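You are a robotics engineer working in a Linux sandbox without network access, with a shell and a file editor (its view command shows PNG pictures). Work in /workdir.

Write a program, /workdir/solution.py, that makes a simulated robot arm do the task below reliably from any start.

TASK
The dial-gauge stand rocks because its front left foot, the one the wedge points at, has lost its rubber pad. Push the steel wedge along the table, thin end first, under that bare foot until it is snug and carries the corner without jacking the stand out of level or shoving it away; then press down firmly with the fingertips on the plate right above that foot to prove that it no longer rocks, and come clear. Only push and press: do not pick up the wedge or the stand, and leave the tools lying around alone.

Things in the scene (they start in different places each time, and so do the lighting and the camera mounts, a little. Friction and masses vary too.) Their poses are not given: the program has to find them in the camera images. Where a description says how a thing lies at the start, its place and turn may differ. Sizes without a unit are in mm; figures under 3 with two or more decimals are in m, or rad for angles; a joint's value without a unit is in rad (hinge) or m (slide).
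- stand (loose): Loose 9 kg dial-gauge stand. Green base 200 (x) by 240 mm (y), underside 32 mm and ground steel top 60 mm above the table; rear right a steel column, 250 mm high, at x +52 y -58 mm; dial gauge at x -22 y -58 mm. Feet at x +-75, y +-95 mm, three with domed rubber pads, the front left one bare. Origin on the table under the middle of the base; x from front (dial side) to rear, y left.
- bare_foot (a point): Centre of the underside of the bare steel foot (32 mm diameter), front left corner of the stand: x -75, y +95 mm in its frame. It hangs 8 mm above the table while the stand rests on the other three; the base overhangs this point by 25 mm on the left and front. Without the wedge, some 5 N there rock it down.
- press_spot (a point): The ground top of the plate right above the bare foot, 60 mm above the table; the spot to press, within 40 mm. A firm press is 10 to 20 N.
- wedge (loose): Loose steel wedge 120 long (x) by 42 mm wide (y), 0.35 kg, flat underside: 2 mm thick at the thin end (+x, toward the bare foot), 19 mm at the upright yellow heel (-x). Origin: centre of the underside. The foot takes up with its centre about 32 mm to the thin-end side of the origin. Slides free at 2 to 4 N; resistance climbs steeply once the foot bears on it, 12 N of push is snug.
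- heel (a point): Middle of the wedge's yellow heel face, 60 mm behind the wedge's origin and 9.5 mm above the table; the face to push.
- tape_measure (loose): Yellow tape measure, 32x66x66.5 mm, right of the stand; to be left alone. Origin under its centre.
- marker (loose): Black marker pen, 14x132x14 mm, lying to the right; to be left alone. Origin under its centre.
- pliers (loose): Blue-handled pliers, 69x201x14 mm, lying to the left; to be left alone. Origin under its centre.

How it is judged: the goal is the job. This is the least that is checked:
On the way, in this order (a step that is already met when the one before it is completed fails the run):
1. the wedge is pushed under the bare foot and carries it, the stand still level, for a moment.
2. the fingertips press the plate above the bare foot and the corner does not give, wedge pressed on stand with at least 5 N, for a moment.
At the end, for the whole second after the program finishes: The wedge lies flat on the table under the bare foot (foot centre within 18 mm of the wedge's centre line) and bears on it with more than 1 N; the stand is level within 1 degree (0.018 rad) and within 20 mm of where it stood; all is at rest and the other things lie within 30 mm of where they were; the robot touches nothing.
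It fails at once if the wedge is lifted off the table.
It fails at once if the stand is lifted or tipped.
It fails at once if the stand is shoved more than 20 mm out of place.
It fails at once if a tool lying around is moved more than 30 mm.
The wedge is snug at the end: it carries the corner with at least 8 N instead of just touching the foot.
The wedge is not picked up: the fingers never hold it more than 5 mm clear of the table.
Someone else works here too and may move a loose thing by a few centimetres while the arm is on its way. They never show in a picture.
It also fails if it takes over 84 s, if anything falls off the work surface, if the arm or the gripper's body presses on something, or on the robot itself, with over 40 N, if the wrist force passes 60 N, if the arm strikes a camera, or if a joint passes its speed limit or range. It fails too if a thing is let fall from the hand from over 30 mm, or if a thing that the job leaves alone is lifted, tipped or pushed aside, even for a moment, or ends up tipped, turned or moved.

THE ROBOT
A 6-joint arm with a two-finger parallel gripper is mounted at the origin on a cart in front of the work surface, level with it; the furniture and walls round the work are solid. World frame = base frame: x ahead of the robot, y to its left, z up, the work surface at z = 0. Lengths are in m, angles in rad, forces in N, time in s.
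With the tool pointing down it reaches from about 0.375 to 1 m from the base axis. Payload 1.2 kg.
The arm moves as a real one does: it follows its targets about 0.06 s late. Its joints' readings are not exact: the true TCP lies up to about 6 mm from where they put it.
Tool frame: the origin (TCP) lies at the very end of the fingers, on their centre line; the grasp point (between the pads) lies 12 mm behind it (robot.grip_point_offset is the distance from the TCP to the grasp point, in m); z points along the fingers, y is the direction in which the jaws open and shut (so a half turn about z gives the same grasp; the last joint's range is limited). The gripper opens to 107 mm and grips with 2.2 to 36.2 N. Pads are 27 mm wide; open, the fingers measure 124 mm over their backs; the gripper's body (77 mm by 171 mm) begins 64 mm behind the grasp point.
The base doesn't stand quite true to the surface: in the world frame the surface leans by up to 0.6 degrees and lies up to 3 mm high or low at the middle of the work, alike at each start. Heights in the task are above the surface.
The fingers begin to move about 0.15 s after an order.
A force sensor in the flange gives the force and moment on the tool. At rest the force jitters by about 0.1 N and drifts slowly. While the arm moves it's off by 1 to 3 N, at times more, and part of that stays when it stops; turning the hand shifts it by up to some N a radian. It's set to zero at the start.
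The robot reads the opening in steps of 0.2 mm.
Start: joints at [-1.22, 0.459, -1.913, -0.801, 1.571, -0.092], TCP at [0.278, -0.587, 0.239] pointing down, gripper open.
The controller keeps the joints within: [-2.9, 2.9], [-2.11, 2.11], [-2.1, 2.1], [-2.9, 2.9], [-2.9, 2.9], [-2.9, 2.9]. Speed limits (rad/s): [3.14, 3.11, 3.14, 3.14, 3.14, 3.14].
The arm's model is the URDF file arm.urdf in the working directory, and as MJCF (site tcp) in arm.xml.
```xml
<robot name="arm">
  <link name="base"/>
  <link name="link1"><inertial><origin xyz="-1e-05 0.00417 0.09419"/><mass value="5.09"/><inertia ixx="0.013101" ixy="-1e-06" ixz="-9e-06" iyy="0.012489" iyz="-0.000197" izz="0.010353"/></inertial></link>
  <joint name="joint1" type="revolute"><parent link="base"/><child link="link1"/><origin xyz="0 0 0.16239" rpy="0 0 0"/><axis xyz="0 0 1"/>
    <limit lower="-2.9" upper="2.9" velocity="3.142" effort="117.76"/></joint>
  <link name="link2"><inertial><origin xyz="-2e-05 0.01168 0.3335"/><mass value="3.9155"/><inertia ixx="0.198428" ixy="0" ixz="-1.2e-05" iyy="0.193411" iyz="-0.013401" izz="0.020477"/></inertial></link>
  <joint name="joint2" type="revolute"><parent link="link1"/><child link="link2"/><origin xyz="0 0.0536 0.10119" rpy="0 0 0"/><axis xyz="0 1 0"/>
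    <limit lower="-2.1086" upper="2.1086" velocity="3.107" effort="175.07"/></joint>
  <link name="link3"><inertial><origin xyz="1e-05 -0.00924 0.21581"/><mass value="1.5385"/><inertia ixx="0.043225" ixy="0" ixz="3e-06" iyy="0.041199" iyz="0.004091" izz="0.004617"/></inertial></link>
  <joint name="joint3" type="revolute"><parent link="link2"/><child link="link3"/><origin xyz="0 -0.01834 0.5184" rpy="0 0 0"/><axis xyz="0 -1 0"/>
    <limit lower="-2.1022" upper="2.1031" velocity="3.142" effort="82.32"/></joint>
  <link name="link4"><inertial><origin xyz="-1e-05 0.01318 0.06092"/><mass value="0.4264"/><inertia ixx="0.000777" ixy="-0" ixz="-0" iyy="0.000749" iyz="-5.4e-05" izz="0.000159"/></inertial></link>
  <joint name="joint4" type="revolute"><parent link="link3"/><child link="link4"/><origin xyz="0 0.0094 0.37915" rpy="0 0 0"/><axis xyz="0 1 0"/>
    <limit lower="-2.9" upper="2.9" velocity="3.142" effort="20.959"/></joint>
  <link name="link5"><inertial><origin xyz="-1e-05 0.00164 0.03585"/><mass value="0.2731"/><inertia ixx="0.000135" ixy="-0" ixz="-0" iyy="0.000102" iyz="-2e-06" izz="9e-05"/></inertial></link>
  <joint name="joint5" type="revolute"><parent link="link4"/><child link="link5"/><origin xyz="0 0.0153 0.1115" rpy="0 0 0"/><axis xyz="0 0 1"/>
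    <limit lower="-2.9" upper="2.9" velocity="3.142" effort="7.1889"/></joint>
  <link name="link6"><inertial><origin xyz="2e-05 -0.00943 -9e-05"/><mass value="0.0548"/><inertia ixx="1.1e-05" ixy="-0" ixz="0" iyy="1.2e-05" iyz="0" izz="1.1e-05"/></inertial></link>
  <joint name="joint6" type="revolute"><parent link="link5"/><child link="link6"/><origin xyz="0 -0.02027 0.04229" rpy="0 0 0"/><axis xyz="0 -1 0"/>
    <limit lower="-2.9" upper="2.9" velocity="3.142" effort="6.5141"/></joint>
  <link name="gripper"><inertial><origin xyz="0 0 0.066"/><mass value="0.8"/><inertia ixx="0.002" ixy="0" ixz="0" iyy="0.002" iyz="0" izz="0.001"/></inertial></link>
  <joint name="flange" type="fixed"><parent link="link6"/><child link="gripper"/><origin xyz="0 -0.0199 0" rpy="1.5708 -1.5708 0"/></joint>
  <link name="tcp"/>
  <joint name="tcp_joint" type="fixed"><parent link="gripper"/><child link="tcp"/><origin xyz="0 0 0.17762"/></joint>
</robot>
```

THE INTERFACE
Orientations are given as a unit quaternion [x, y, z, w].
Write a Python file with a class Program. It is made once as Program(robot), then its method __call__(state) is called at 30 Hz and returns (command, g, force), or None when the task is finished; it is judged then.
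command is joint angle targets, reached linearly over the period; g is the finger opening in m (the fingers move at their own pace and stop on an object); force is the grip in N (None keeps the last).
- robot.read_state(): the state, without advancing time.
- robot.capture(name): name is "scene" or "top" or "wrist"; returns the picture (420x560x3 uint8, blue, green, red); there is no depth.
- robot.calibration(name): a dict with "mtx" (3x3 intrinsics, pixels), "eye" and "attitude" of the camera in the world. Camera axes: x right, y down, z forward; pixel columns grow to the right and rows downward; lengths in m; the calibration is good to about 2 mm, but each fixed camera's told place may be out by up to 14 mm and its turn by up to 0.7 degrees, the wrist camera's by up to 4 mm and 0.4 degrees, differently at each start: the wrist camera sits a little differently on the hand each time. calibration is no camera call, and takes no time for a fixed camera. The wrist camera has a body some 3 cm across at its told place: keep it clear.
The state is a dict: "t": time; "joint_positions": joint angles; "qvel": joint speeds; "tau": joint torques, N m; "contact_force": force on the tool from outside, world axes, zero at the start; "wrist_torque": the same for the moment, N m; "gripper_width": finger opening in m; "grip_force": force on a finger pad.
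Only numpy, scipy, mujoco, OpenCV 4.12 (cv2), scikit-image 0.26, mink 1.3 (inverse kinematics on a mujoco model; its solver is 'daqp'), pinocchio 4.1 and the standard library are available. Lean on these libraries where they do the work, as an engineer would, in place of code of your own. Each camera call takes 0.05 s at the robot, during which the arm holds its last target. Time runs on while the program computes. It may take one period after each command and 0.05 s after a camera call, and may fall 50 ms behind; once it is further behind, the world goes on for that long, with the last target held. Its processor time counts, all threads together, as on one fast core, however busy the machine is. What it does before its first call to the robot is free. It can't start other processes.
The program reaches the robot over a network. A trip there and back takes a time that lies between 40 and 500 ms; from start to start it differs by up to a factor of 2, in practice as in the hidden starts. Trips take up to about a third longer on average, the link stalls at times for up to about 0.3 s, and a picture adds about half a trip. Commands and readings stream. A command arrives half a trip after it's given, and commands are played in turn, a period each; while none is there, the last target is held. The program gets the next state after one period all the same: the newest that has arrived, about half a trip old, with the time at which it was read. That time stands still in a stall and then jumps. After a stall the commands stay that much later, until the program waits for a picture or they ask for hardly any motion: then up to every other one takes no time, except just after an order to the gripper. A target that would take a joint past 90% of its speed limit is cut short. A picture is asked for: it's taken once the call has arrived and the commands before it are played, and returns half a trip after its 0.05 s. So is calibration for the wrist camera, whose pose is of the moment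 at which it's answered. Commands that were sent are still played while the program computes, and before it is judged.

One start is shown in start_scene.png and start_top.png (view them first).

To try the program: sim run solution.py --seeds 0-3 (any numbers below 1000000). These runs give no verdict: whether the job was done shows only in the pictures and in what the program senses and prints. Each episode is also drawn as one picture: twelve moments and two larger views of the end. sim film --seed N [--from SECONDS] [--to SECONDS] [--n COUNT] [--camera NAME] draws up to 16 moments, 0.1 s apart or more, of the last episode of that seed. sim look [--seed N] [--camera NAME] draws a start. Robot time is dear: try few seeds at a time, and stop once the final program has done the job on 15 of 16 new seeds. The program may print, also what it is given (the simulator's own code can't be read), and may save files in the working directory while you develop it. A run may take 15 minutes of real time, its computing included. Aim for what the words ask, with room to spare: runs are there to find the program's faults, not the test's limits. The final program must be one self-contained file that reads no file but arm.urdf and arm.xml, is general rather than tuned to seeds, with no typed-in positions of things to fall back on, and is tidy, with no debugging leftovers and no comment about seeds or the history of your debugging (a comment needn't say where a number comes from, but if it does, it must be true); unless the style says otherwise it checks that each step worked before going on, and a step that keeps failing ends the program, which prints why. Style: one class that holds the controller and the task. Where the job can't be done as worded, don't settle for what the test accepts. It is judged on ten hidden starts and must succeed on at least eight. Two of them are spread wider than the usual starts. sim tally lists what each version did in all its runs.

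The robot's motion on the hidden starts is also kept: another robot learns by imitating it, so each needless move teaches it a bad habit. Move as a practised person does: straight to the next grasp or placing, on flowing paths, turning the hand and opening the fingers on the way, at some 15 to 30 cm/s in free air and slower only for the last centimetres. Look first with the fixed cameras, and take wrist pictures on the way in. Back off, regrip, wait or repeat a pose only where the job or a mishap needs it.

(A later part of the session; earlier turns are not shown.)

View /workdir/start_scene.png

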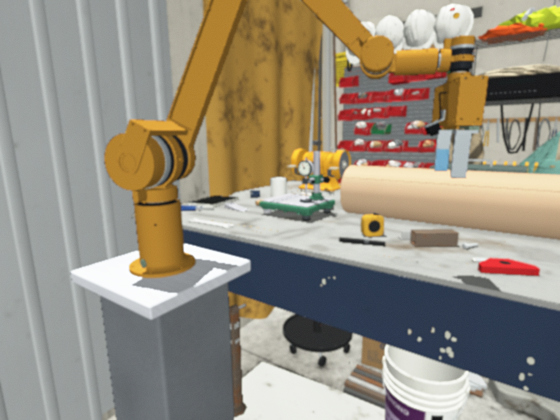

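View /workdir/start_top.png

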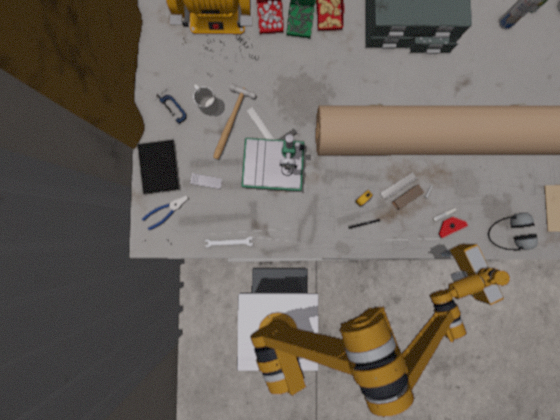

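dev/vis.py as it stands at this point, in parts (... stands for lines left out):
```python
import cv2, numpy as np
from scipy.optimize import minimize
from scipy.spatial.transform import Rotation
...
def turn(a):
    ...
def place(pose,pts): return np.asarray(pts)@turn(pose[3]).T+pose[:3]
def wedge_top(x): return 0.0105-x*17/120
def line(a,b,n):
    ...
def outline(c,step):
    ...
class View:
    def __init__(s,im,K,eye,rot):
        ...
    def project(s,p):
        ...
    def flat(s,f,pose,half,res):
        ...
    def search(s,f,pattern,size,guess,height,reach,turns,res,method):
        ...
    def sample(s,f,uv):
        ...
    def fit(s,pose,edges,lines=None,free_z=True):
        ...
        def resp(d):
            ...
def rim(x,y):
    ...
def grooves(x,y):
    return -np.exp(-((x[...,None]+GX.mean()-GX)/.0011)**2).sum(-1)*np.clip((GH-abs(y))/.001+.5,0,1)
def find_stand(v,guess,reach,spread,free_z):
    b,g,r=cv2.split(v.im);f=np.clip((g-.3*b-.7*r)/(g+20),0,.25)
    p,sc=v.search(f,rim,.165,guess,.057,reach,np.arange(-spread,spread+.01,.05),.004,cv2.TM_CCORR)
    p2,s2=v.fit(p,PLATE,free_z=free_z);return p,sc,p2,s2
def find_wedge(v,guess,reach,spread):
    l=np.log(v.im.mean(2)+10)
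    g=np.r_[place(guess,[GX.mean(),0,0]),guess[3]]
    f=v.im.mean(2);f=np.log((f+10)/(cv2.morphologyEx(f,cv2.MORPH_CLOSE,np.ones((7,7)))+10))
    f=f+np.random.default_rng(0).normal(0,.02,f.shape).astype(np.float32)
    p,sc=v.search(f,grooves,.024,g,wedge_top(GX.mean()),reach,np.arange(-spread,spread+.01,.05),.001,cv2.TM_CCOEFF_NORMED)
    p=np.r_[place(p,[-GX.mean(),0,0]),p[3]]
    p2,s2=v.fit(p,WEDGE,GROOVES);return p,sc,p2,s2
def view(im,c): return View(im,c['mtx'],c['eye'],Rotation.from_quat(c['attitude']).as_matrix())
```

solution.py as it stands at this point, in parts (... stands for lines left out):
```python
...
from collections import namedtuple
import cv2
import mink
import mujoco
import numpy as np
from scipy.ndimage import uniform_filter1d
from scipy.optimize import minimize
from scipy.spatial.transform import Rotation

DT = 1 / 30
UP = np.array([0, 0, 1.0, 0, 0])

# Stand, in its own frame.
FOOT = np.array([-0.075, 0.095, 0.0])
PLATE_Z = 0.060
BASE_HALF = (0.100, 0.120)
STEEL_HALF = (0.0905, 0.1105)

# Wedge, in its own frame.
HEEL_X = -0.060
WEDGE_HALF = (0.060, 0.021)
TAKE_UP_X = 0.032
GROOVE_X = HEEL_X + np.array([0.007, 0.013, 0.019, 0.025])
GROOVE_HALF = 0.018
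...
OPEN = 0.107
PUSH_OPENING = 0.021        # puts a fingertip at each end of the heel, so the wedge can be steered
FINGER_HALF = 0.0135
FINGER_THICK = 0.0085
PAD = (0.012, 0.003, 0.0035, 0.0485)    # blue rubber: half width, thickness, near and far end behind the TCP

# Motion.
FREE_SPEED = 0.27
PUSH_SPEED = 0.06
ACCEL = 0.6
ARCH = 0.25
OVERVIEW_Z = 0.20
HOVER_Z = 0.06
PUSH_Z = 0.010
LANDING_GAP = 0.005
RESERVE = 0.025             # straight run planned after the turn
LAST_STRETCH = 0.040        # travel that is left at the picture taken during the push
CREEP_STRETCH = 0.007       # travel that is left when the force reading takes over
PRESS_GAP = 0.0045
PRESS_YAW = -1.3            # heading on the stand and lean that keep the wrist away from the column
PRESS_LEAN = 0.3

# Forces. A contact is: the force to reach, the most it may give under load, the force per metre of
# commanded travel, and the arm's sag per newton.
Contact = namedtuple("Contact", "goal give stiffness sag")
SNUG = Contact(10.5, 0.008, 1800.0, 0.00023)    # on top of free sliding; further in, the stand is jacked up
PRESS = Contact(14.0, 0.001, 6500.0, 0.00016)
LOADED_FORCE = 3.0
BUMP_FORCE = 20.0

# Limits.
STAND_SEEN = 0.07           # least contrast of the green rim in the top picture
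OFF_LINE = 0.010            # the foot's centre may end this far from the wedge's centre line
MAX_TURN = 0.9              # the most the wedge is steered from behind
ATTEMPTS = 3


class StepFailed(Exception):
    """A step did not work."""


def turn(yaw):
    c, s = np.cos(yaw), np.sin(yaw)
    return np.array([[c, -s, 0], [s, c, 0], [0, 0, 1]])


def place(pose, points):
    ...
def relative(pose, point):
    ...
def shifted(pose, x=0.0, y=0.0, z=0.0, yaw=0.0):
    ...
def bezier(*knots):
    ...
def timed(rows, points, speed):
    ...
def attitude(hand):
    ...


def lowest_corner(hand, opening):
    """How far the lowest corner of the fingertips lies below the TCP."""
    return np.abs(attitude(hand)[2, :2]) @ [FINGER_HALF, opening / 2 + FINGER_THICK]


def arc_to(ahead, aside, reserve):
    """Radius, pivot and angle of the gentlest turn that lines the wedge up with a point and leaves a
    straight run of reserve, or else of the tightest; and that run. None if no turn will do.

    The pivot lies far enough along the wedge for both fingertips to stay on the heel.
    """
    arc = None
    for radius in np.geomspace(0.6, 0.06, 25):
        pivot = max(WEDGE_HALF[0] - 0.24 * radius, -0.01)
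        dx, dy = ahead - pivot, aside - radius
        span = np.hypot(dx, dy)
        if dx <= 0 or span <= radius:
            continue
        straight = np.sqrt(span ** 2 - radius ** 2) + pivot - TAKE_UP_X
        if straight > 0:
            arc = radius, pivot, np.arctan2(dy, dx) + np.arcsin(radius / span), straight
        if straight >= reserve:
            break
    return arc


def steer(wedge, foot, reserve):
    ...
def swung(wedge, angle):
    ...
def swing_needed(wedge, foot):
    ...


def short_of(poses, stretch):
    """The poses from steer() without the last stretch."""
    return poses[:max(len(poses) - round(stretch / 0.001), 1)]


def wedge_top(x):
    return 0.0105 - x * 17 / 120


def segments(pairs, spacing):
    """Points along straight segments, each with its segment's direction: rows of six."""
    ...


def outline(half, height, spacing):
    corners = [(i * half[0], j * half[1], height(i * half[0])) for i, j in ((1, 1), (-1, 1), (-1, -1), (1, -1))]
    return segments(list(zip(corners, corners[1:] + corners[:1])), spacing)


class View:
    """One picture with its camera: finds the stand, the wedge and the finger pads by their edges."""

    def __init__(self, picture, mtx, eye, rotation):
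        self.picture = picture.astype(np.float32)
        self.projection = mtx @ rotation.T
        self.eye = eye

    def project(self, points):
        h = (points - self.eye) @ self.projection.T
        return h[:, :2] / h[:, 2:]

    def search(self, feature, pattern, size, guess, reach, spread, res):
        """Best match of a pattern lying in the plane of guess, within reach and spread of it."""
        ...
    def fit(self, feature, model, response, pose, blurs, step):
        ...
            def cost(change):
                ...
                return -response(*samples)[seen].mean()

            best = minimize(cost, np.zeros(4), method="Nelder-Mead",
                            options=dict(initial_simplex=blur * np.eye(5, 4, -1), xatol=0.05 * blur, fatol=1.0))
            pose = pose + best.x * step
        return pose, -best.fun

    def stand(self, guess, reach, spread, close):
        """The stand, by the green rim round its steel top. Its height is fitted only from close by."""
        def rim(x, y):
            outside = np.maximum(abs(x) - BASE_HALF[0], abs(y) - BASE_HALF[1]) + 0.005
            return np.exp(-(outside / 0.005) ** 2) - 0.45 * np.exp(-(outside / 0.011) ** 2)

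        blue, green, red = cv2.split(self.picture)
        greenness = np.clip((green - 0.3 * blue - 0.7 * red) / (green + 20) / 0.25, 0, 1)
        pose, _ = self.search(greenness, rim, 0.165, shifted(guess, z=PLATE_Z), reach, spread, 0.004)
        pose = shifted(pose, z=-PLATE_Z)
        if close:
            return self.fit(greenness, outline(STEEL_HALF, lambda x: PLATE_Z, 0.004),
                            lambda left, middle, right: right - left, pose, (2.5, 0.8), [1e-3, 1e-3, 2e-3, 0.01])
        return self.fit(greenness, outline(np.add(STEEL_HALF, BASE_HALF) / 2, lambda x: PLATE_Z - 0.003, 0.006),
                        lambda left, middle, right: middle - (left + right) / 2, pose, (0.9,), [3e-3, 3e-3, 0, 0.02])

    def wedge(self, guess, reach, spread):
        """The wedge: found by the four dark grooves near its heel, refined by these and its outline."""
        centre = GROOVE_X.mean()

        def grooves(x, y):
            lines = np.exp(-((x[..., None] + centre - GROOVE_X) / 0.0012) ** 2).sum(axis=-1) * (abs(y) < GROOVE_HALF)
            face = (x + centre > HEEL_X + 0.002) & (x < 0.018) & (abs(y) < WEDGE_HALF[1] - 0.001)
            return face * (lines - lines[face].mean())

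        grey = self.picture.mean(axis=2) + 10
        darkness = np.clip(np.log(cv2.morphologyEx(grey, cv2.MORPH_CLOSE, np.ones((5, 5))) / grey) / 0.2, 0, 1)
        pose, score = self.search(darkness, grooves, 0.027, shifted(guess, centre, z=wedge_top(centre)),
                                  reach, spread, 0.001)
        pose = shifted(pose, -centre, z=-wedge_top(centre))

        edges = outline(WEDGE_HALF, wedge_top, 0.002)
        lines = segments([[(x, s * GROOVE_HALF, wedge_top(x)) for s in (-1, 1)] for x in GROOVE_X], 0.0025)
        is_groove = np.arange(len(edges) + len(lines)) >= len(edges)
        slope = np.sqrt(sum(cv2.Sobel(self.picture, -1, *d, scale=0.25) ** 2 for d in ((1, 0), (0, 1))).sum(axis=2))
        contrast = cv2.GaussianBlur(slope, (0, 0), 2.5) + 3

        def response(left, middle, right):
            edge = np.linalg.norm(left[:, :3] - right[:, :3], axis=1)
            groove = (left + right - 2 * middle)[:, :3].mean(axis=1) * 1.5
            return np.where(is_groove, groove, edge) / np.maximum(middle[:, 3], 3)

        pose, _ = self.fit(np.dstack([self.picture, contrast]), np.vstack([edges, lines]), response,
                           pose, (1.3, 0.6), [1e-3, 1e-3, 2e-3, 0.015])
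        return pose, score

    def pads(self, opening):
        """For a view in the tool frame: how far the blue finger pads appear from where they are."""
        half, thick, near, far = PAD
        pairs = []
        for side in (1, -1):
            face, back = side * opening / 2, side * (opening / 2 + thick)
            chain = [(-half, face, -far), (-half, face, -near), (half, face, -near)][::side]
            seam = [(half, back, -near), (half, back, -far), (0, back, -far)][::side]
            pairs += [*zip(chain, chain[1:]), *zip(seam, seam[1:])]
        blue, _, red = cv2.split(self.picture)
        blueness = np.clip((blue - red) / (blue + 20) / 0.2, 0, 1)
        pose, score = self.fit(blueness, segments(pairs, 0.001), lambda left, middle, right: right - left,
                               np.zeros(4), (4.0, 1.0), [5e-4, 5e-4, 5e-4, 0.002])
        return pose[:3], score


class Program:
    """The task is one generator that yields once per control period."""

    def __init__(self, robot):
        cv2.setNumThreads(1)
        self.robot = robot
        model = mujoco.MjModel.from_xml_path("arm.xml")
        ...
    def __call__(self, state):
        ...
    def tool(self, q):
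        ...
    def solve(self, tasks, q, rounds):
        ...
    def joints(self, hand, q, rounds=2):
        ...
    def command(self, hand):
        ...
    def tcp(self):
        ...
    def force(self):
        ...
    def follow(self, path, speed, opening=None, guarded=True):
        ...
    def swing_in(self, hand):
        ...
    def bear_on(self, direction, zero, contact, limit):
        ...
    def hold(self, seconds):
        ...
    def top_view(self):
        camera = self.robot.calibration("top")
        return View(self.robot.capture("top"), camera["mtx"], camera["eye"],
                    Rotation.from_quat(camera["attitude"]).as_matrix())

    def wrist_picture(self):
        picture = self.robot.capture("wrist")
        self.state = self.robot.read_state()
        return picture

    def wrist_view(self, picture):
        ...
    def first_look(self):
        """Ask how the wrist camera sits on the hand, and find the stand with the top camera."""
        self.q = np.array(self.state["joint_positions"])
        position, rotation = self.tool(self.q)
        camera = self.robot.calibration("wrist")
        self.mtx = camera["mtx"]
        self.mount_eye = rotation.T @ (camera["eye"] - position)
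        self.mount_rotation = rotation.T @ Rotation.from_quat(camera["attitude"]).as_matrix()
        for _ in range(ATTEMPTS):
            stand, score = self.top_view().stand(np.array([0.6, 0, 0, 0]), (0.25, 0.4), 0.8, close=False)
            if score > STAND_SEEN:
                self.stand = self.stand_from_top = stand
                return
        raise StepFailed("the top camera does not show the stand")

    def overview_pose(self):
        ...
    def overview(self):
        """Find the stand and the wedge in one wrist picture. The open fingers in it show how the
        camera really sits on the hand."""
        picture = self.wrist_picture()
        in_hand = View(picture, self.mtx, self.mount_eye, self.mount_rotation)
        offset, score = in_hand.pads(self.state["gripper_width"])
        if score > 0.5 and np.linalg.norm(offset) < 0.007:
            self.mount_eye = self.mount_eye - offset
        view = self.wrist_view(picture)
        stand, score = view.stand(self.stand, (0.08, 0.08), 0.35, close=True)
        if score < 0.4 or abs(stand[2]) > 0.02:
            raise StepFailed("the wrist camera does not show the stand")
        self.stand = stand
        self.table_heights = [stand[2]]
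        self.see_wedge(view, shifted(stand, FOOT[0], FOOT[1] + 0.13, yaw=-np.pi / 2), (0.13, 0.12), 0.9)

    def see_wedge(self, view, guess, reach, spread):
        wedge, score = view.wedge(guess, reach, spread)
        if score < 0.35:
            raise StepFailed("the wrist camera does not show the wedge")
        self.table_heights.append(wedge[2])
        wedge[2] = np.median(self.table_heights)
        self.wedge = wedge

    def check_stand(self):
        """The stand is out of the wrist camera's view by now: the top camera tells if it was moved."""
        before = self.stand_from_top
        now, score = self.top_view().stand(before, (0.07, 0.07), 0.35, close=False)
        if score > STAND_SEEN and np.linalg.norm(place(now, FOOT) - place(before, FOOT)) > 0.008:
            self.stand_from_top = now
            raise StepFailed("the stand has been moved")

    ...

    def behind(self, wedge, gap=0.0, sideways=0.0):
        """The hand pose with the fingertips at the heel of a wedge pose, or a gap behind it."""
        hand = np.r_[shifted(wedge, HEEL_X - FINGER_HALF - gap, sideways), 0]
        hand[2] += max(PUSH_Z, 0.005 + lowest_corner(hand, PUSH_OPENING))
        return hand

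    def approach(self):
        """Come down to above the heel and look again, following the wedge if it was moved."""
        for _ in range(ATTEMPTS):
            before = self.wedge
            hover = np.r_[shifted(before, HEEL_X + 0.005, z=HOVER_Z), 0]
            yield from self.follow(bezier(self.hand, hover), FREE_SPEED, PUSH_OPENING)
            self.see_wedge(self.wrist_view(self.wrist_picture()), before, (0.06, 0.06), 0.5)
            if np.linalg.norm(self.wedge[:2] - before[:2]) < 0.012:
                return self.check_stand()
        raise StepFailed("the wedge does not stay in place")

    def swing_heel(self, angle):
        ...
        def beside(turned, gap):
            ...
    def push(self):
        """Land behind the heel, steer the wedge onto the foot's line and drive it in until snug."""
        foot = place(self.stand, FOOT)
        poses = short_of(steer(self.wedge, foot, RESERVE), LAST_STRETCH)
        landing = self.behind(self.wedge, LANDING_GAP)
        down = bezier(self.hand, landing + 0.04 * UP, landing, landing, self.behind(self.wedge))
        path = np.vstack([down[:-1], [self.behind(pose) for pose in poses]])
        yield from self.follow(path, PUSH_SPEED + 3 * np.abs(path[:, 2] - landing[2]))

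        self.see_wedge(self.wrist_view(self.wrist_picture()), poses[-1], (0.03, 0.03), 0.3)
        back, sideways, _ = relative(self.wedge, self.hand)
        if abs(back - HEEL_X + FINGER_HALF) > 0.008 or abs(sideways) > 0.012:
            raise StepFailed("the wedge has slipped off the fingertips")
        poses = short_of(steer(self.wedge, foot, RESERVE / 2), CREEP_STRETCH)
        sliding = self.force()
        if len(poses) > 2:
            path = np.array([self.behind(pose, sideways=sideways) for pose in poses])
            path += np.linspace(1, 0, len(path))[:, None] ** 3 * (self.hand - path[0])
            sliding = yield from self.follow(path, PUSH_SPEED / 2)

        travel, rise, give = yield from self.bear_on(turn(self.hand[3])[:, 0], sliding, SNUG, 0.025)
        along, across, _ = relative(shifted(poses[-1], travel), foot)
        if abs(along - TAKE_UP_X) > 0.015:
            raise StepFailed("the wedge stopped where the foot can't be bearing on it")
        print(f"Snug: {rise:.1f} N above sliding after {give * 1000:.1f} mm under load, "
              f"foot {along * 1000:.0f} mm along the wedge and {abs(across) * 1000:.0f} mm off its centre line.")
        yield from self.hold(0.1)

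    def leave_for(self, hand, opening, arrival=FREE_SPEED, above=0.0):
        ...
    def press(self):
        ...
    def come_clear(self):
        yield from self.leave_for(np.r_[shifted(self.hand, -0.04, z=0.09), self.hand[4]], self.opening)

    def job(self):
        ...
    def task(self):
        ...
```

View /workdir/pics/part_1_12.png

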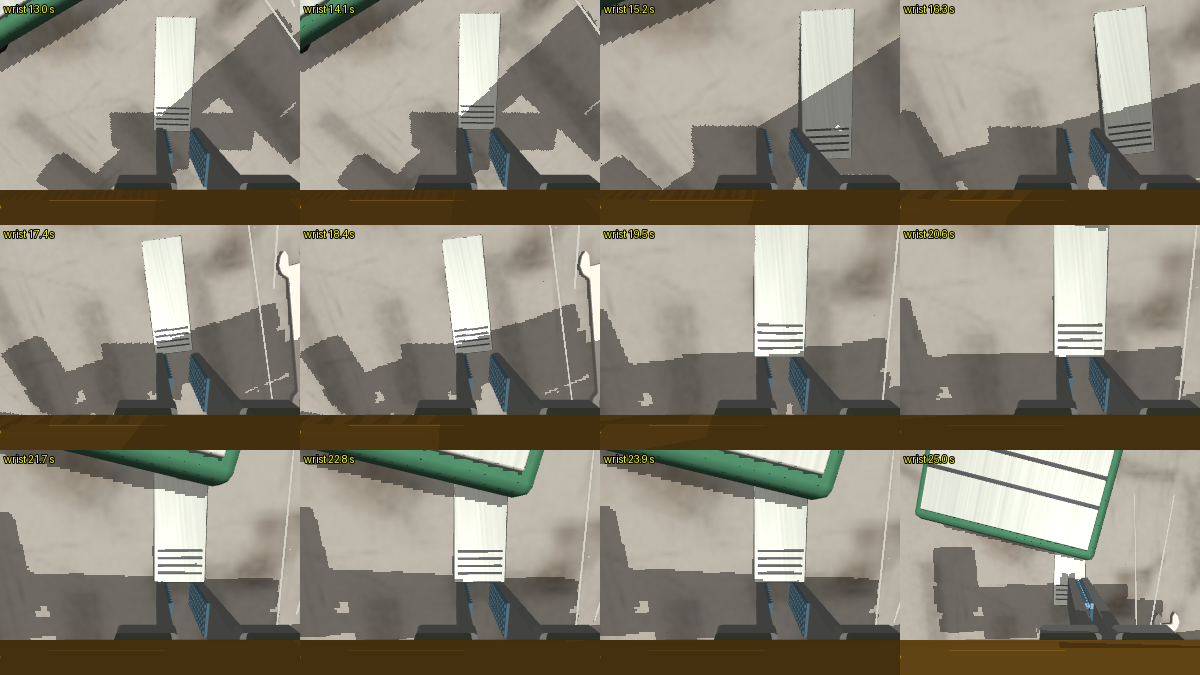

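```bash
cd /workdir; python - <<'E'
import re,textwrap
s=open('solution.py').read()
def rep(a,b,n=1):
    global s
    assert s.count(a)==n,(a,s.count(a))
    s=s.replace(a,b)
a=s.index("class View:");b=s.index("class Program:")
body=s[a:b];body=textwrap.dedent(body[body.index("    def project"):]).rstrip()
body=re.sub(r"self\.(project|search|fit)\(",r"\1(view, ",body).replace("(self, ","(view, ").replace("self.","view.")
body=body.replace("def stand(","def find_stand(").replace("def wedge(","def find_wedge(").replace("def pads(","def find_pads(").replace("\n\ndef ","\n\n\ndef ")
body=body.replace("h = (points - view.eye) @ view.projection.T","h = (points - view.eye) @ view.rotation @ view.mtx.T")
body=body.replace("warp = view.projection @ np.c_","warp = view.mtx @ view.rotation.T @ np.c_")
body=body.replace("\n                    lambda left, middle, right: middle","\n               lambda left, middle, right: middle").replace("\n                        lambda left, middle, right: right - left, pose","\n                   lambda left, middle, right: right - left, pose")
body=body.replace("\n                              reach, spread, 0.001)","\n                         reach, spread, 0.001)").replace("\n                       pose, (1.3, 0.6)","\n                  pose, (1.3, 0.6)").replace("\n                           np.zeros(4), (4.0","\n                      np.zeros(4), (4.0")
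s=s[:a]+body+"\n\n\n"+s[b:]
rep("def wedge_top(x):",'''# Finding things in pictures

View = namedtuple("View", "picture mtx eye rotation")


def wedge_top(x):''')
rep("def turn(yaw):","# Poses and paths\n\ndef turn(yaw):")
rep("def arc_to(","# Steering the wedge\n\ndef arc_to(")
rep('View(self.robot.capture("top"), camera["mtx"], camera["eye"],','View(self.robot.capture("top").astype(np.float32), camera["mtx"], camera["eye"],')
rep("        return picture\n","        return picture.astype(np.float32)\n")
rep("self.top_view().stand(np.array([0.6, 0, 0, 0]), (0.25, 0.4), 0.8, close=False)","find_stand(self.top_view(), WORK_CENTRE, WORK_HALF, 0.8, close=False)")
rep("self.top_view().stand(before,","find_stand(self.top_view(), before,")
rep("in_hand.pads(self","find_pads(in_hand, self")
rep("view.stand(self.stand","find_stand(view, self.stand")
rep("view.wedge(guess","find_wedge(view, guess")
rep("swing_in","reach_in",2)
rep("\n# Stand, in its own frame.","""
# The part of the bench in front of the arm that is searched for the stand.
WORK_CENTRE = np.array([0.6, 0.0, 0.0, 0.0])
WORK_HALF = (0.25, 0.4)

# Stand, in its own frame.""")
rep("# on top of free sliding; further in, the stand is jacked up","# on top of free sliding; the give limit prevents jacking")
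rep("ARCH = 0.25\n","ARCH = 0.25                 # lift of the Bezier knots that carry the hand over the column\n")
rep("        yield from self.hold(0.1)\n","")
rep("self.hand[4]], self.opening)\n","self.hand[4]], self.opening)\n        yield from self.hold(0.2)\n")
rep('''    def approach(self):''','''    def approach(self):''')
rep('''    def see_wedge(self, view, guess, reach, spread):
''','''    def see_wedge(self, view, guess, reach, spread):
        """Find the wedge near a guess. The table's height under it is the median of those seen so far."""
''')
open('solution.py','w').write(s)
E
python -m pyflakes solution.py 2>/dev/null; awk 'length>120' solution.py; sed -n '/^# Finding things/,/^class Program/p' solution.py; sim run solution.py --seeds 1000-1003
```

```text
# Finding things in pictures

View = namedtuple("View", "picture mtx eye rotation")


def wedge_top(x):
    return 0.0105 - x * 17 / 120


def segments(pairs, spacing):
    """Points along straight segments, each with its segment's direction: rows of six."""
    rows = []
    for a, b in np.array(pairs, float):
        length = np.linalg.norm(b - a)
        along = np.linspace(0.05, 0.95, max(int(length / spacing), 2))[:, None]
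        rows.append(np.hstack([a + along * (b - a), np.tile((b - a) / length, (len(along), 1))]))
    return np.vstack(rows)


def outline(half, height, spacing):
    corners = [(i * half[0], j * half[1], height(i * half[0])) for i, j in ((1, 1), (-1, 1), (-1, -1), (1, -1))]
    return segments(list(zip(corners, corners[1:] + corners[:1])), spacing)


def project(view, points):
    h = (points - view.eye) @ view.rotation @ view.mtx.T
    return h[:, :2] / h[:, 2:]


def search(view, feature, pattern, size, guess, reach, spread, res):
    """Best match of a pattern lying in the plane of guess, within reach and spread of it."""
    k = int(size / res)
    n = np.round(np.array(reach) / res).astype(int) + k
    corner = place(guess, [*(-n * res), 0])
    warp = view.mtx @ view.rotation.T @ np.c_[turn(guess[3])[:, :2] * res, corner - view.eye]
    flat = cv2.warpPerspective(feature, warp, tuple(2 * n + 1), flags=cv2.INTER_LINEAR | cv2.WARP_INVERSE_MAP)
    grid = np.mgrid[-k:k + 1, -k:k + 1][::-1] * res
    matches = []
    for yaw in np.arange(-spread, spread + 0.01, 0.05):
        template = pattern(*np.tensordot(turn(-yaw)[:2, :2], grid, 1))
        template = (template / template[template > 0].sum()).astype(np.float32)
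        _, score, _, at = cv2.minMaxLoc(cv2.matchTemplate(flat, template, cv2.TM_CCORR))
        matches.append((score, *((np.array(at) + k - n) * res), yaw))
    score, x, y, yaw = max(matches)
    return shifted(guess, x, y, yaw=yaw), score


def fit(view, feature, model, response, pose, blurs, step):
    """Refine a pose by maximising response(left, middle, right) across the model's segments."""
    uv = project(view, place(pose, model[:, :3]))
    seen = ((uv > 5) & (uv < np.array(feature.shape[1::-1]) - 6)).all(axis=1)
    if seen.sum() < 20:
        return pose, 0.0
    along = project(view, place(pose, model[:, :3] + 1e-3 * model[:, 3:])) - uv
    across = along[:, ::-1] * [1, -1] / np.linalg.norm(along, axis=1)[:, None]
    for blur in blurs:
        image = cv2.GaussianBlur(feature, (0, 0), blur)
        offsets = np.array([1, 0, -1])[:, None, None] * across * (blur + 0.6)

        def cost(change):
            at = project(view, place(pose + change * step, model[:, :3])) + offsets
            samples = cv2.remap(image, at.astype(np.float32), None, cv2.INTER_CUBIC)
            return -response(*samples)[seen].mean()

        best = minimize(cost, np.zeros(4), method="Nelder-Mead",
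                        options=dict(initial_simplex=blur * np.eye(5, 4, -1), xatol=0.05 * blur, fatol=1.0))
        pose = pose + best.x * step
    return pose, -best.fun


def find_stand(view, guess, reach, spread, close):
    """The stand, by the green rim round its steel top. Its height is fitted only from close by."""
    def rim(x, y):
        outside = np.maximum(abs(x) - BASE_HALF[0], abs(y) - BASE_HALF[1]) + 0.005
        return np.exp(-(outside / 0.005) ** 2) - 0.45 * np.exp(-(outside / 0.011) ** 2)

    blue, green, red = cv2.split(view.picture)
    greenness = np.clip((green - 0.3 * blue - 0.7 * red) / (green + 20) / 0.25, 0, 1)
    pose, _ = search(view, greenness, rim, 0.165, shifted(guess, z=PLATE_Z), reach, spread, 0.004)
    pose = shifted(pose, z=-PLATE_Z)
    if close:
        return fit(view, greenness, outline(STEEL_HALF, lambda x: PLATE_Z, 0.004),
                   lambda left, middle, right: right - left, pose, (2.5, 0.8), [1e-3, 1e-3, 2e-3, 0.01])
    return fit(view, greenness, outline(np.add(STEEL_HALF, BASE_HALF) / 2, lambda x: PLATE_Z - 0.003, 0.006),
               lambda left, middle, right: middle - (left + right) / 2, pose, (0.9,), [3e-3, 3e-3, 0, 0.02])


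def find_wedge(view, guess, reach, spread):
    """The wedge: found by the four dark grooves near its heel, refined by these and its outline."""
    centre = GROOVE_X.mean()

    def grooves(x, y):
        lines = np.exp(-((x[..., None] + centre - GROOVE_X) / 0.0012) ** 2).sum(axis=-1) * (abs(y) < GROOVE_HALF)
        face = (x + centre > HEEL_X + 0.002) & (x < 0.018) & (abs(y) < WEDGE_HALF[1] - 0.001)
        return face * (lines - lines[face].mean())

    grey = view.picture.mean(axis=2) + 10
    darkness = np.clip(np.log(cv2.morphologyEx(grey, cv2.MORPH_CLOSE, np.ones((5, 5))) / grey) / 0.2, 0, 1)
    pose, score = search(view, darkness, grooves, 0.027, shifted(guess, centre, z=wedge_top(centre)),
                         reach, spread, 0.001)
    pose = shifted(pose, -centre, z=-wedge_top(centre))

    edges = outline(WEDGE_HALF, wedge_top, 0.002)
    lines = segments([[(x, s * GROOVE_HALF, wedge_top(x)) for s in (-1, 1)] for x in GROOVE_X], 0.0025)
    is_groove = np.arange(len(edges) + len(lines)) >= len(edges)
    slope = np.sqrt(sum(cv2.Sobel(view.picture, -1, *d, scale=0.25) ** 2 for d in ((1, 0), (0, 1))).sum(axis=2))
    contrast = cv2.GaussianBlur(slope, (0, 0), 2.5) + 3

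    def response(left, middle, right):
        edge = np.linalg.norm(left[:, :3] - right[:, :3], axis=1)
        groove = (left + right - 2 * middle)[:, :3].mean(axis=1) * 1.5
        return np.where(is_groove, groove, edge) / np.maximum(middle[:, 3], 3)

    pose, _ = fit(view, np.dstack([view.picture, contrast]), np.vstack([edges, lines]), response,
                  pose, (1.3, 0.6), [1e-3, 1e-3, 2e-3, 0.015])
    return pose, score


def find_pads(view, opening):
    """For a view in the tool frame: how far the blue finger pads appear from where they are."""
    half, thick, near, far = PAD
    pairs = []
    for side in (1, -1):
        face, back = side * opening / 2, side * (opening / 2 + thick)
        chain = [(-half, face, -far), (-half, face, -near), (half, face, -near)][::side]
        seam = [(half, back, -near), (half, back, -far), (0, back, -far)][::side]
        pairs += [*zip(chain, chain[1:]), *zip(seam, seam[1:])]
    blue, _, red = cv2.split(view.picture)
    blueness = np.clip((blue - red) / (blue + 20) / 0.2, 0, 1)
    pose, score = fit(view, blueness, segments(pairs, 0.001), lambda left, middle, right: right - left,
                      np.zeros(4), (4.0, 1.0), [5e-4, 5e-4, 5e-4, 0.002])
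    return pose[:3], score


class Program:
seed 1000: ran (19.86 s, 0.1 s of it while the program computed)
  peaks (forces smoothed over 0.04 s; joint_speed as a share of its limit): {'wrist_N': 15.94, 'joint_speed': 0.37}
  printed:
    Snug: 10.7 N above sliding after 5.3 mm under load, foot 34 mm along the wedge and 0 mm off its centre line.
    Firm: the corner gave 0.4 mm under 14.1 N.
seed 1001: ran (19.33 s, 0.1 s of it while the program computed)
  peaks (forces smoothed over 0.04 s; joint_speed as a share of its limit): {'wrist_N': 14.89, 'joint_speed': 0.42}
  printed:
    Snug: 10.6 N above sliding after 5.1 mm under load, foot 29 mm along the wedge and 0 mm off its centre line.
    Firm: the corner gave 0.3 mm under 14.3 N.
seed 1002: ran (18.76 s, 0.12 s of it while the program computed)
  peaks (forces smoothed over 0.04 s; joint_speed as a share of its limit): {'wrist_N': 15.71, 'joint_speed': 0.42}
  printed:
    Snug: 10.5 N above sliding after 5.6 mm under load, foot 29 mm along the wedge and 0 mm off its centre line.
    Firm: the corner gave 0.3 mm under 14.3 N.
seed 1003: ran (18.16 s, 0.1 s of it while the program computed)
  peaks (forces smoothed over 0.04 s; joint_speed as a share of its limit): {'wrist_N': 17.3, 'joint_speed': 0.42}
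  printed:
    Snug: 10.5 N above sliding after 4.9 mm under load, foot 31 mm along the wedge and 0 mm off its centre line.
    Firm: the corner gave 0.3 mm under 14.6 N.
seed 1000 drawn, picture: /workdir/pics/film_23_1000.png
seed 1001 drawn, picture: /workdir/pics/film_23_1001.png
seed 1002 drawn, picture: /workdir/pics/film_23_1002.png
seed 1003 drawn, picture: /workdir/pics/film_23_1003.png
4 run
```

```bash
cd /workdir; sim run solution.py --seeds 1004-1009 | grep -v drawn
```

```text
seed 1004: ran (18.48 s, 0.1 s of it while the program computed)
  peaks (forces smoothed over 0.04 s; joint_speed as a share of its limit): {'wrist_N': 16.43, 'joint_speed': 0.37}
  printed:
    Snug: 10.6 N above sliding after 5.0 mm under load, foot 31 mm along the wedge and 0 mm off its centre line.
    Firm: the corner gave 0.2 mm under 14.3 N.
seed 1005: ran (20.24 s, 0.09 s of it while the program computed)
  peaks (forces smoothed over 0.04 s; joint_speed as a share of its limit): {'wrist_N': 15.12, 'joint_speed': 0.35}
  printed:
    Snug: 10.5 N above sliding after 4.6 mm under load, foot 32 mm along the wedge and 0 mm off its centre line.
    Firm: the corner gave 0.4 mm under 14.2 N.
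seed 1006: ran (18.8 s, 0.08 s of it while the program computed)
  peaks (forces smoothed over 0.04 s; joint_speed as a share of its limit): {'wrist_N': 16.39, 'joint_speed': 0.42}
  printed:
    Snug: 10.5 N above sliding after 4.8 mm under load, foot 31 mm along the wedge and 0 mm off its centre line.
    Firm: the corner gave 0.4 mm under 14.1 N.
seed 1007: ran (20.19 s, 0.07 s of it while the program computed)
  peaks (forces smoothed over 0.04 s; joint_speed as a share of its limit): {'wrist_N': 17.14, 'joint_speed': 0.37}
  printed:
    Snug: 10.5 N above sliding after 5.0 mm under load, foot 32 mm along the wedge and 0 mm off its centre line.
    Firm: the corner gave 0.4 mm under 14.3 N.
seed 1008: ran (19.69 s, 0.1 s of it while the program computed)
  peaks (forces smoothed over 0.04 s; joint_speed as a share of its limit): {'wrist_N': 17.23, 'joint_speed': 0.37}
  printed:
    Snug: 10.5 N above sliding after 4.7 mm under load, foot 31 mm along the wedge and 0 mm off its centre line.
    Firm: the corner gave 0.3 mm under 14.1 N.
seed 1009: ran (19.66 s, 0.06 s of it while the program computed)
  peaks (forces smoothed over 0.04 s; joint_speed as a share of its limit): {'wrist_N': 15.69, 'joint_speed': 0.35}
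  printed:
    Snug: 10.5 N above sliding after 4.5 mm under load, foot 29 mm along the wedge and 0 mm off its centre line.
    Firm: the corner gave 0.3 mm under 14.3 N.
6 run
```

```bash
cd /workdir; sim run solution.py --seeds 1010-1015 | grep -v drawn; python - <<'E'
import cv2,glob,numpy as np
W=[];T=[]
for s in range(1000,1016):
    im=cv2.imread(glob.glob(f'pics/film_*_{s}.png')[0]);w=im[675:1125,100:520].copy();cv2.putText(w,str(s),(5,440),0,.8,(255,255,255),2);W.append(w)
cv2.imwrite('m.png',np.vstack([np.hstack(W[i:i+4]) for i in range(0,16,4)]))
E
```

View /workdir/m.png

```text
seed 1010: ran (21.47 s, 0.16 s of it while the program computed)
  peaks (forces smoothed over 0.04 s; joint_speed as a share of its limit): {'wrist_N': 14.93, 'joint_speed': 0.34}
  printed:
    Snug: 10.5 N above sliding after 5.8 mm under load, foot 32 mm along the wedge and 0 mm off its centre line.
    Firm: the corner gave 0.3 mm under 14.0 N.
seed 1011: ran (20.14 s, 0.12 s of it while the program computed)
  peaks (forces smoothed over 0.04 s; joint_speed as a share of its limit): {'wrist_N': 16.09, 'joint_speed': 0.37}
  printed:
    Snug: 10.5 N above sliding after 4.9 mm under load, foot 30 mm along the wedge and 0 mm off its centre line.
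    Firm: the corner gave 0.3 mm under 14.1 N.
seed 1012: ran (21.27 s, 0.11 s of it while the program computed)
  peaks (forces smoothed over 0.04 s; joint_speed as a share of its limit): {'wrist_N': 14.98, 'joint_speed': 0.32}
  printed:
    Snug: 10.6 N above sliding after 5.1 mm under load, foot 32 mm along the wedge and 0 mm off its centre line.
    Firm: the corner gave 0.3 mm under 14.1 N.
seed 1013: ran (19.93 s, 0.1 s of it while the program computed)
  peaks (forces smoothed over 0.04 s; joint_speed as a share of its limit): {'wrist_N': 15.11, 'joint_speed': 0.38}
  printed:
    Snug: 10.5 N above sliding after 4.9 mm under load, foot 32 mm along the wedge and 0 mm off its centre line.
    Firm: the corner gave 0.3 mm under 14.1 N.
seed 1014: ran (18.88 s, 0.11 s of it while the program computed)
  peaks (forces smoothed over 0.04 s; joint_speed as a share of its limit): {'wrist_N': 16.28, 'joint_speed': 0.38}
  printed:
    Snug: 10.7 N above sliding after 4.3 mm under load, foot 32 mm along the wedge and 0 mm off its centre line.
    Firm: the corner gave 0.3 mm under 14.0 N.
seed 1015: ran (18.6 s, 0.12 s of it while the program computed)
  peaks (forces smoothed over 0.04 s; joint_speed as a share of its limit): {'wrist_N': 15.31, 'joint_speed': 0.34}
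  printed:
    Snug: 10.5 N above sliding after 4.6 mm under load, foot 30 mm along the wedge and 0 mm off its centre line.
    Firm: the corner gave 0.3 mm under 14.1 N.
6 run
```

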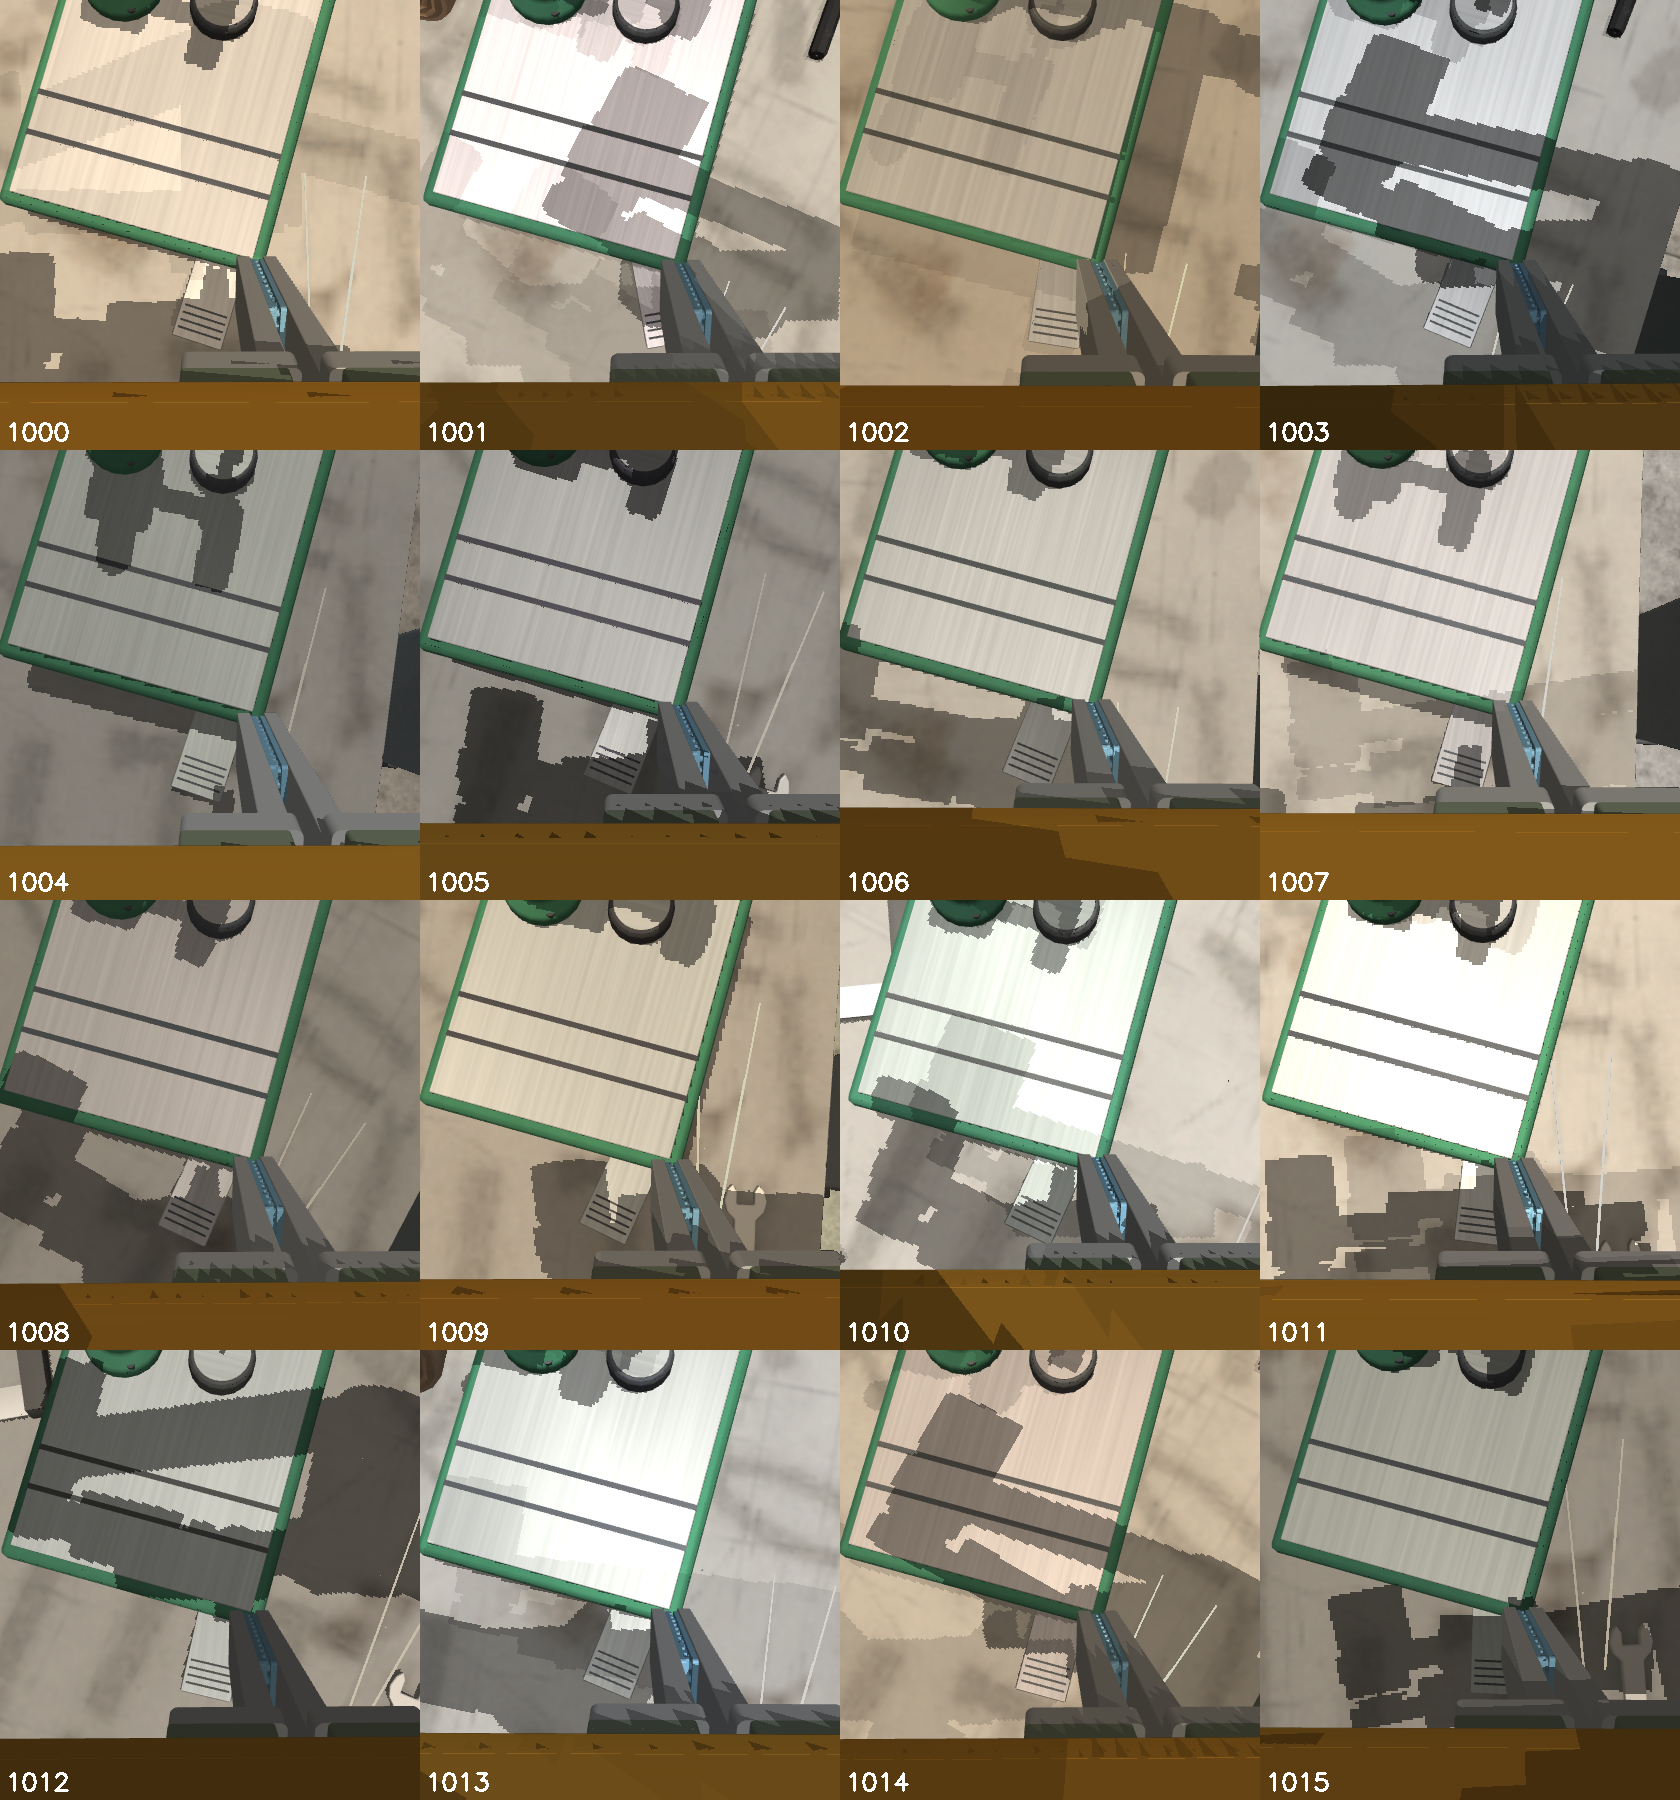

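```bash
cd /workdir; for s in $(seq 1000 1015); do p=$(sim film --seed $s --n 2 --camera top | awk '{print $2}'); cp $p dev/ends_$s.png; done; python - <<'E'
import cv2,numpy as np
out=[]
for s in range(1000,1016):
    im=cv2.imread(f'dev/ends_{s}.png');h,w=im.shape[:2]
    if s==1000:print(im.shape)
    tw=h*4//3;a,b=[cv2.cvtColor(im[:,i*tw:(i+1)*tw],cv2.COLOR_BGR2GRAY)[int(.28*h):int(.64*h),int(.23*tw):int(.75*tw)] for i in (0,1)]
    o=cv2.resize(np.dstack([b,b,a]),(480,250),interpolation=cv2.INTER_CUBIC);cv2.putText(o,str(s),(5,20),0,.6,(0,255,255));out.append(o)
cv2.imwrite('m.png',np.vstack([np.hstack(out[i:i+4]) for i in range(0,16,4)]))
E
sim tally
```

View /workdir/m.png

```text
(450, 1200, 3)
version 1, dev/probe.py: 2 runs, on seeds 0-1; peak wrist force 0 N, highest fall 0 mm, largest shift of a thing to be left alone 0 mm
version 2, dev/explore.py: 3 runs, on seeds 1,20,25; peak wrist force 3 N, highest fall 0 mm, largest shift of a thing to be left alone 0 mm
version 3, dev/logged.py: 2 runs, on seeds 0,12; peak wrist force 15 N, highest fall 0 mm, largest shift of a thing to be left alone 1 mm
version 4, dev/logged.py: 4 runs, on seeds 14,23,98,159; peak wrist force 15 N, highest fall 0 mm, largest shift of a thing to be left alone 1 mm
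version 5, dev/load.py: 2 runs, on seeds 3,5; peak wrist force 25 N, highest fall 0 mm, largest shift of a thing to be left alone 6 mm
version 6, dev/faultA.py: 1 runs, on seeds 7; peak wrist force 16 N, highest fall 0 mm, largest shift of a thing to be left alone 0 mm
version 7, dev/faultB.py: 2 runs, on seeds 12-13; peak wrist force 3 N, highest fall 0 mm, largest shift of a thing to be left alone 0 mm
version 8, dev/faultA.py: 1 runs, on seeds 7; peak wrist force 15 N, highest fall 0 mm, largest shift of a thing to be left alone 1 mm
version 9, dev/faultB.py: 2 runs, on seeds 2,12; peak wrist force 16 N, highest fall 0 mm, largest shift of a thing to be left alone 1 mm
version 10, solution.py as it stands: 16 runs, on seeds 1000-1015; peak wrist force 17 N, highest fall 0 mm, largest shift of a thing to be left alone 1 mm
```

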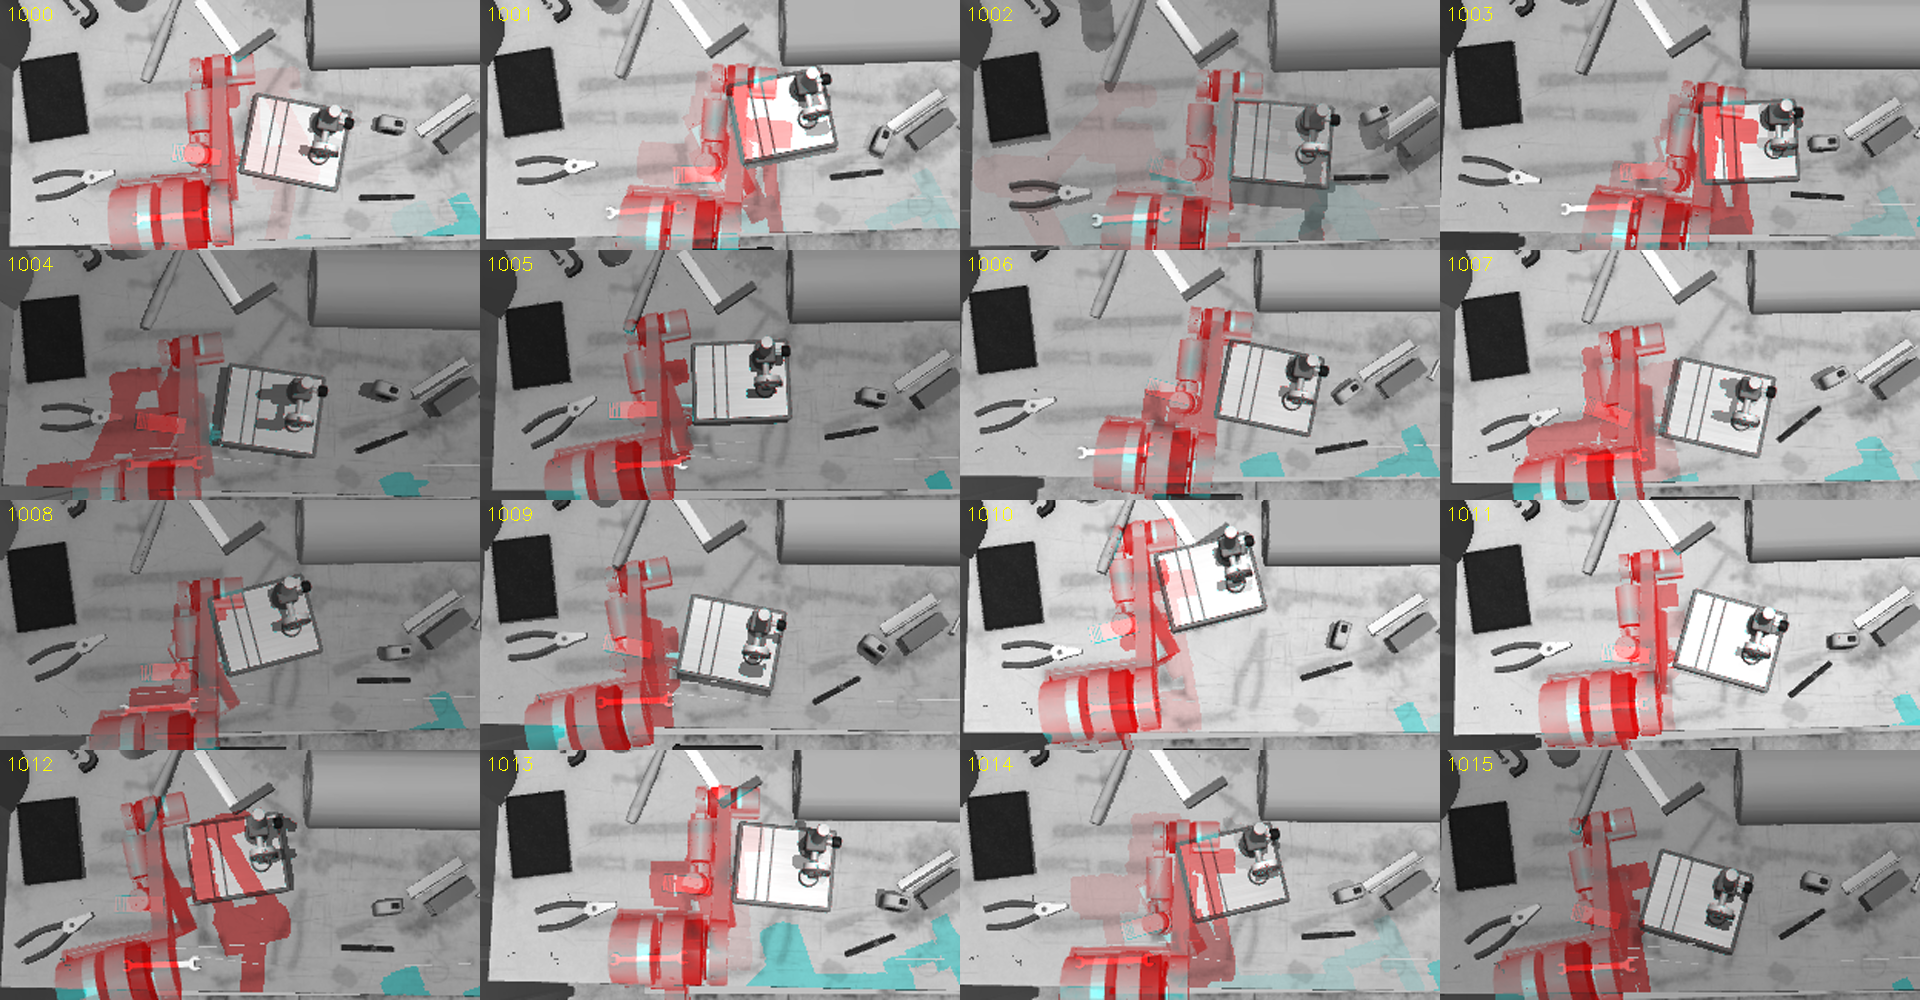

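```bash
cd /workdir; rm -rf m.png m2.png z.png __pycache__; ls; grep -n "note\|seed\|pickle" solution.py
```

```text
arm.urdf
arm.xml
dev
pics
solution.py
start_scene.png
start_top.png
```

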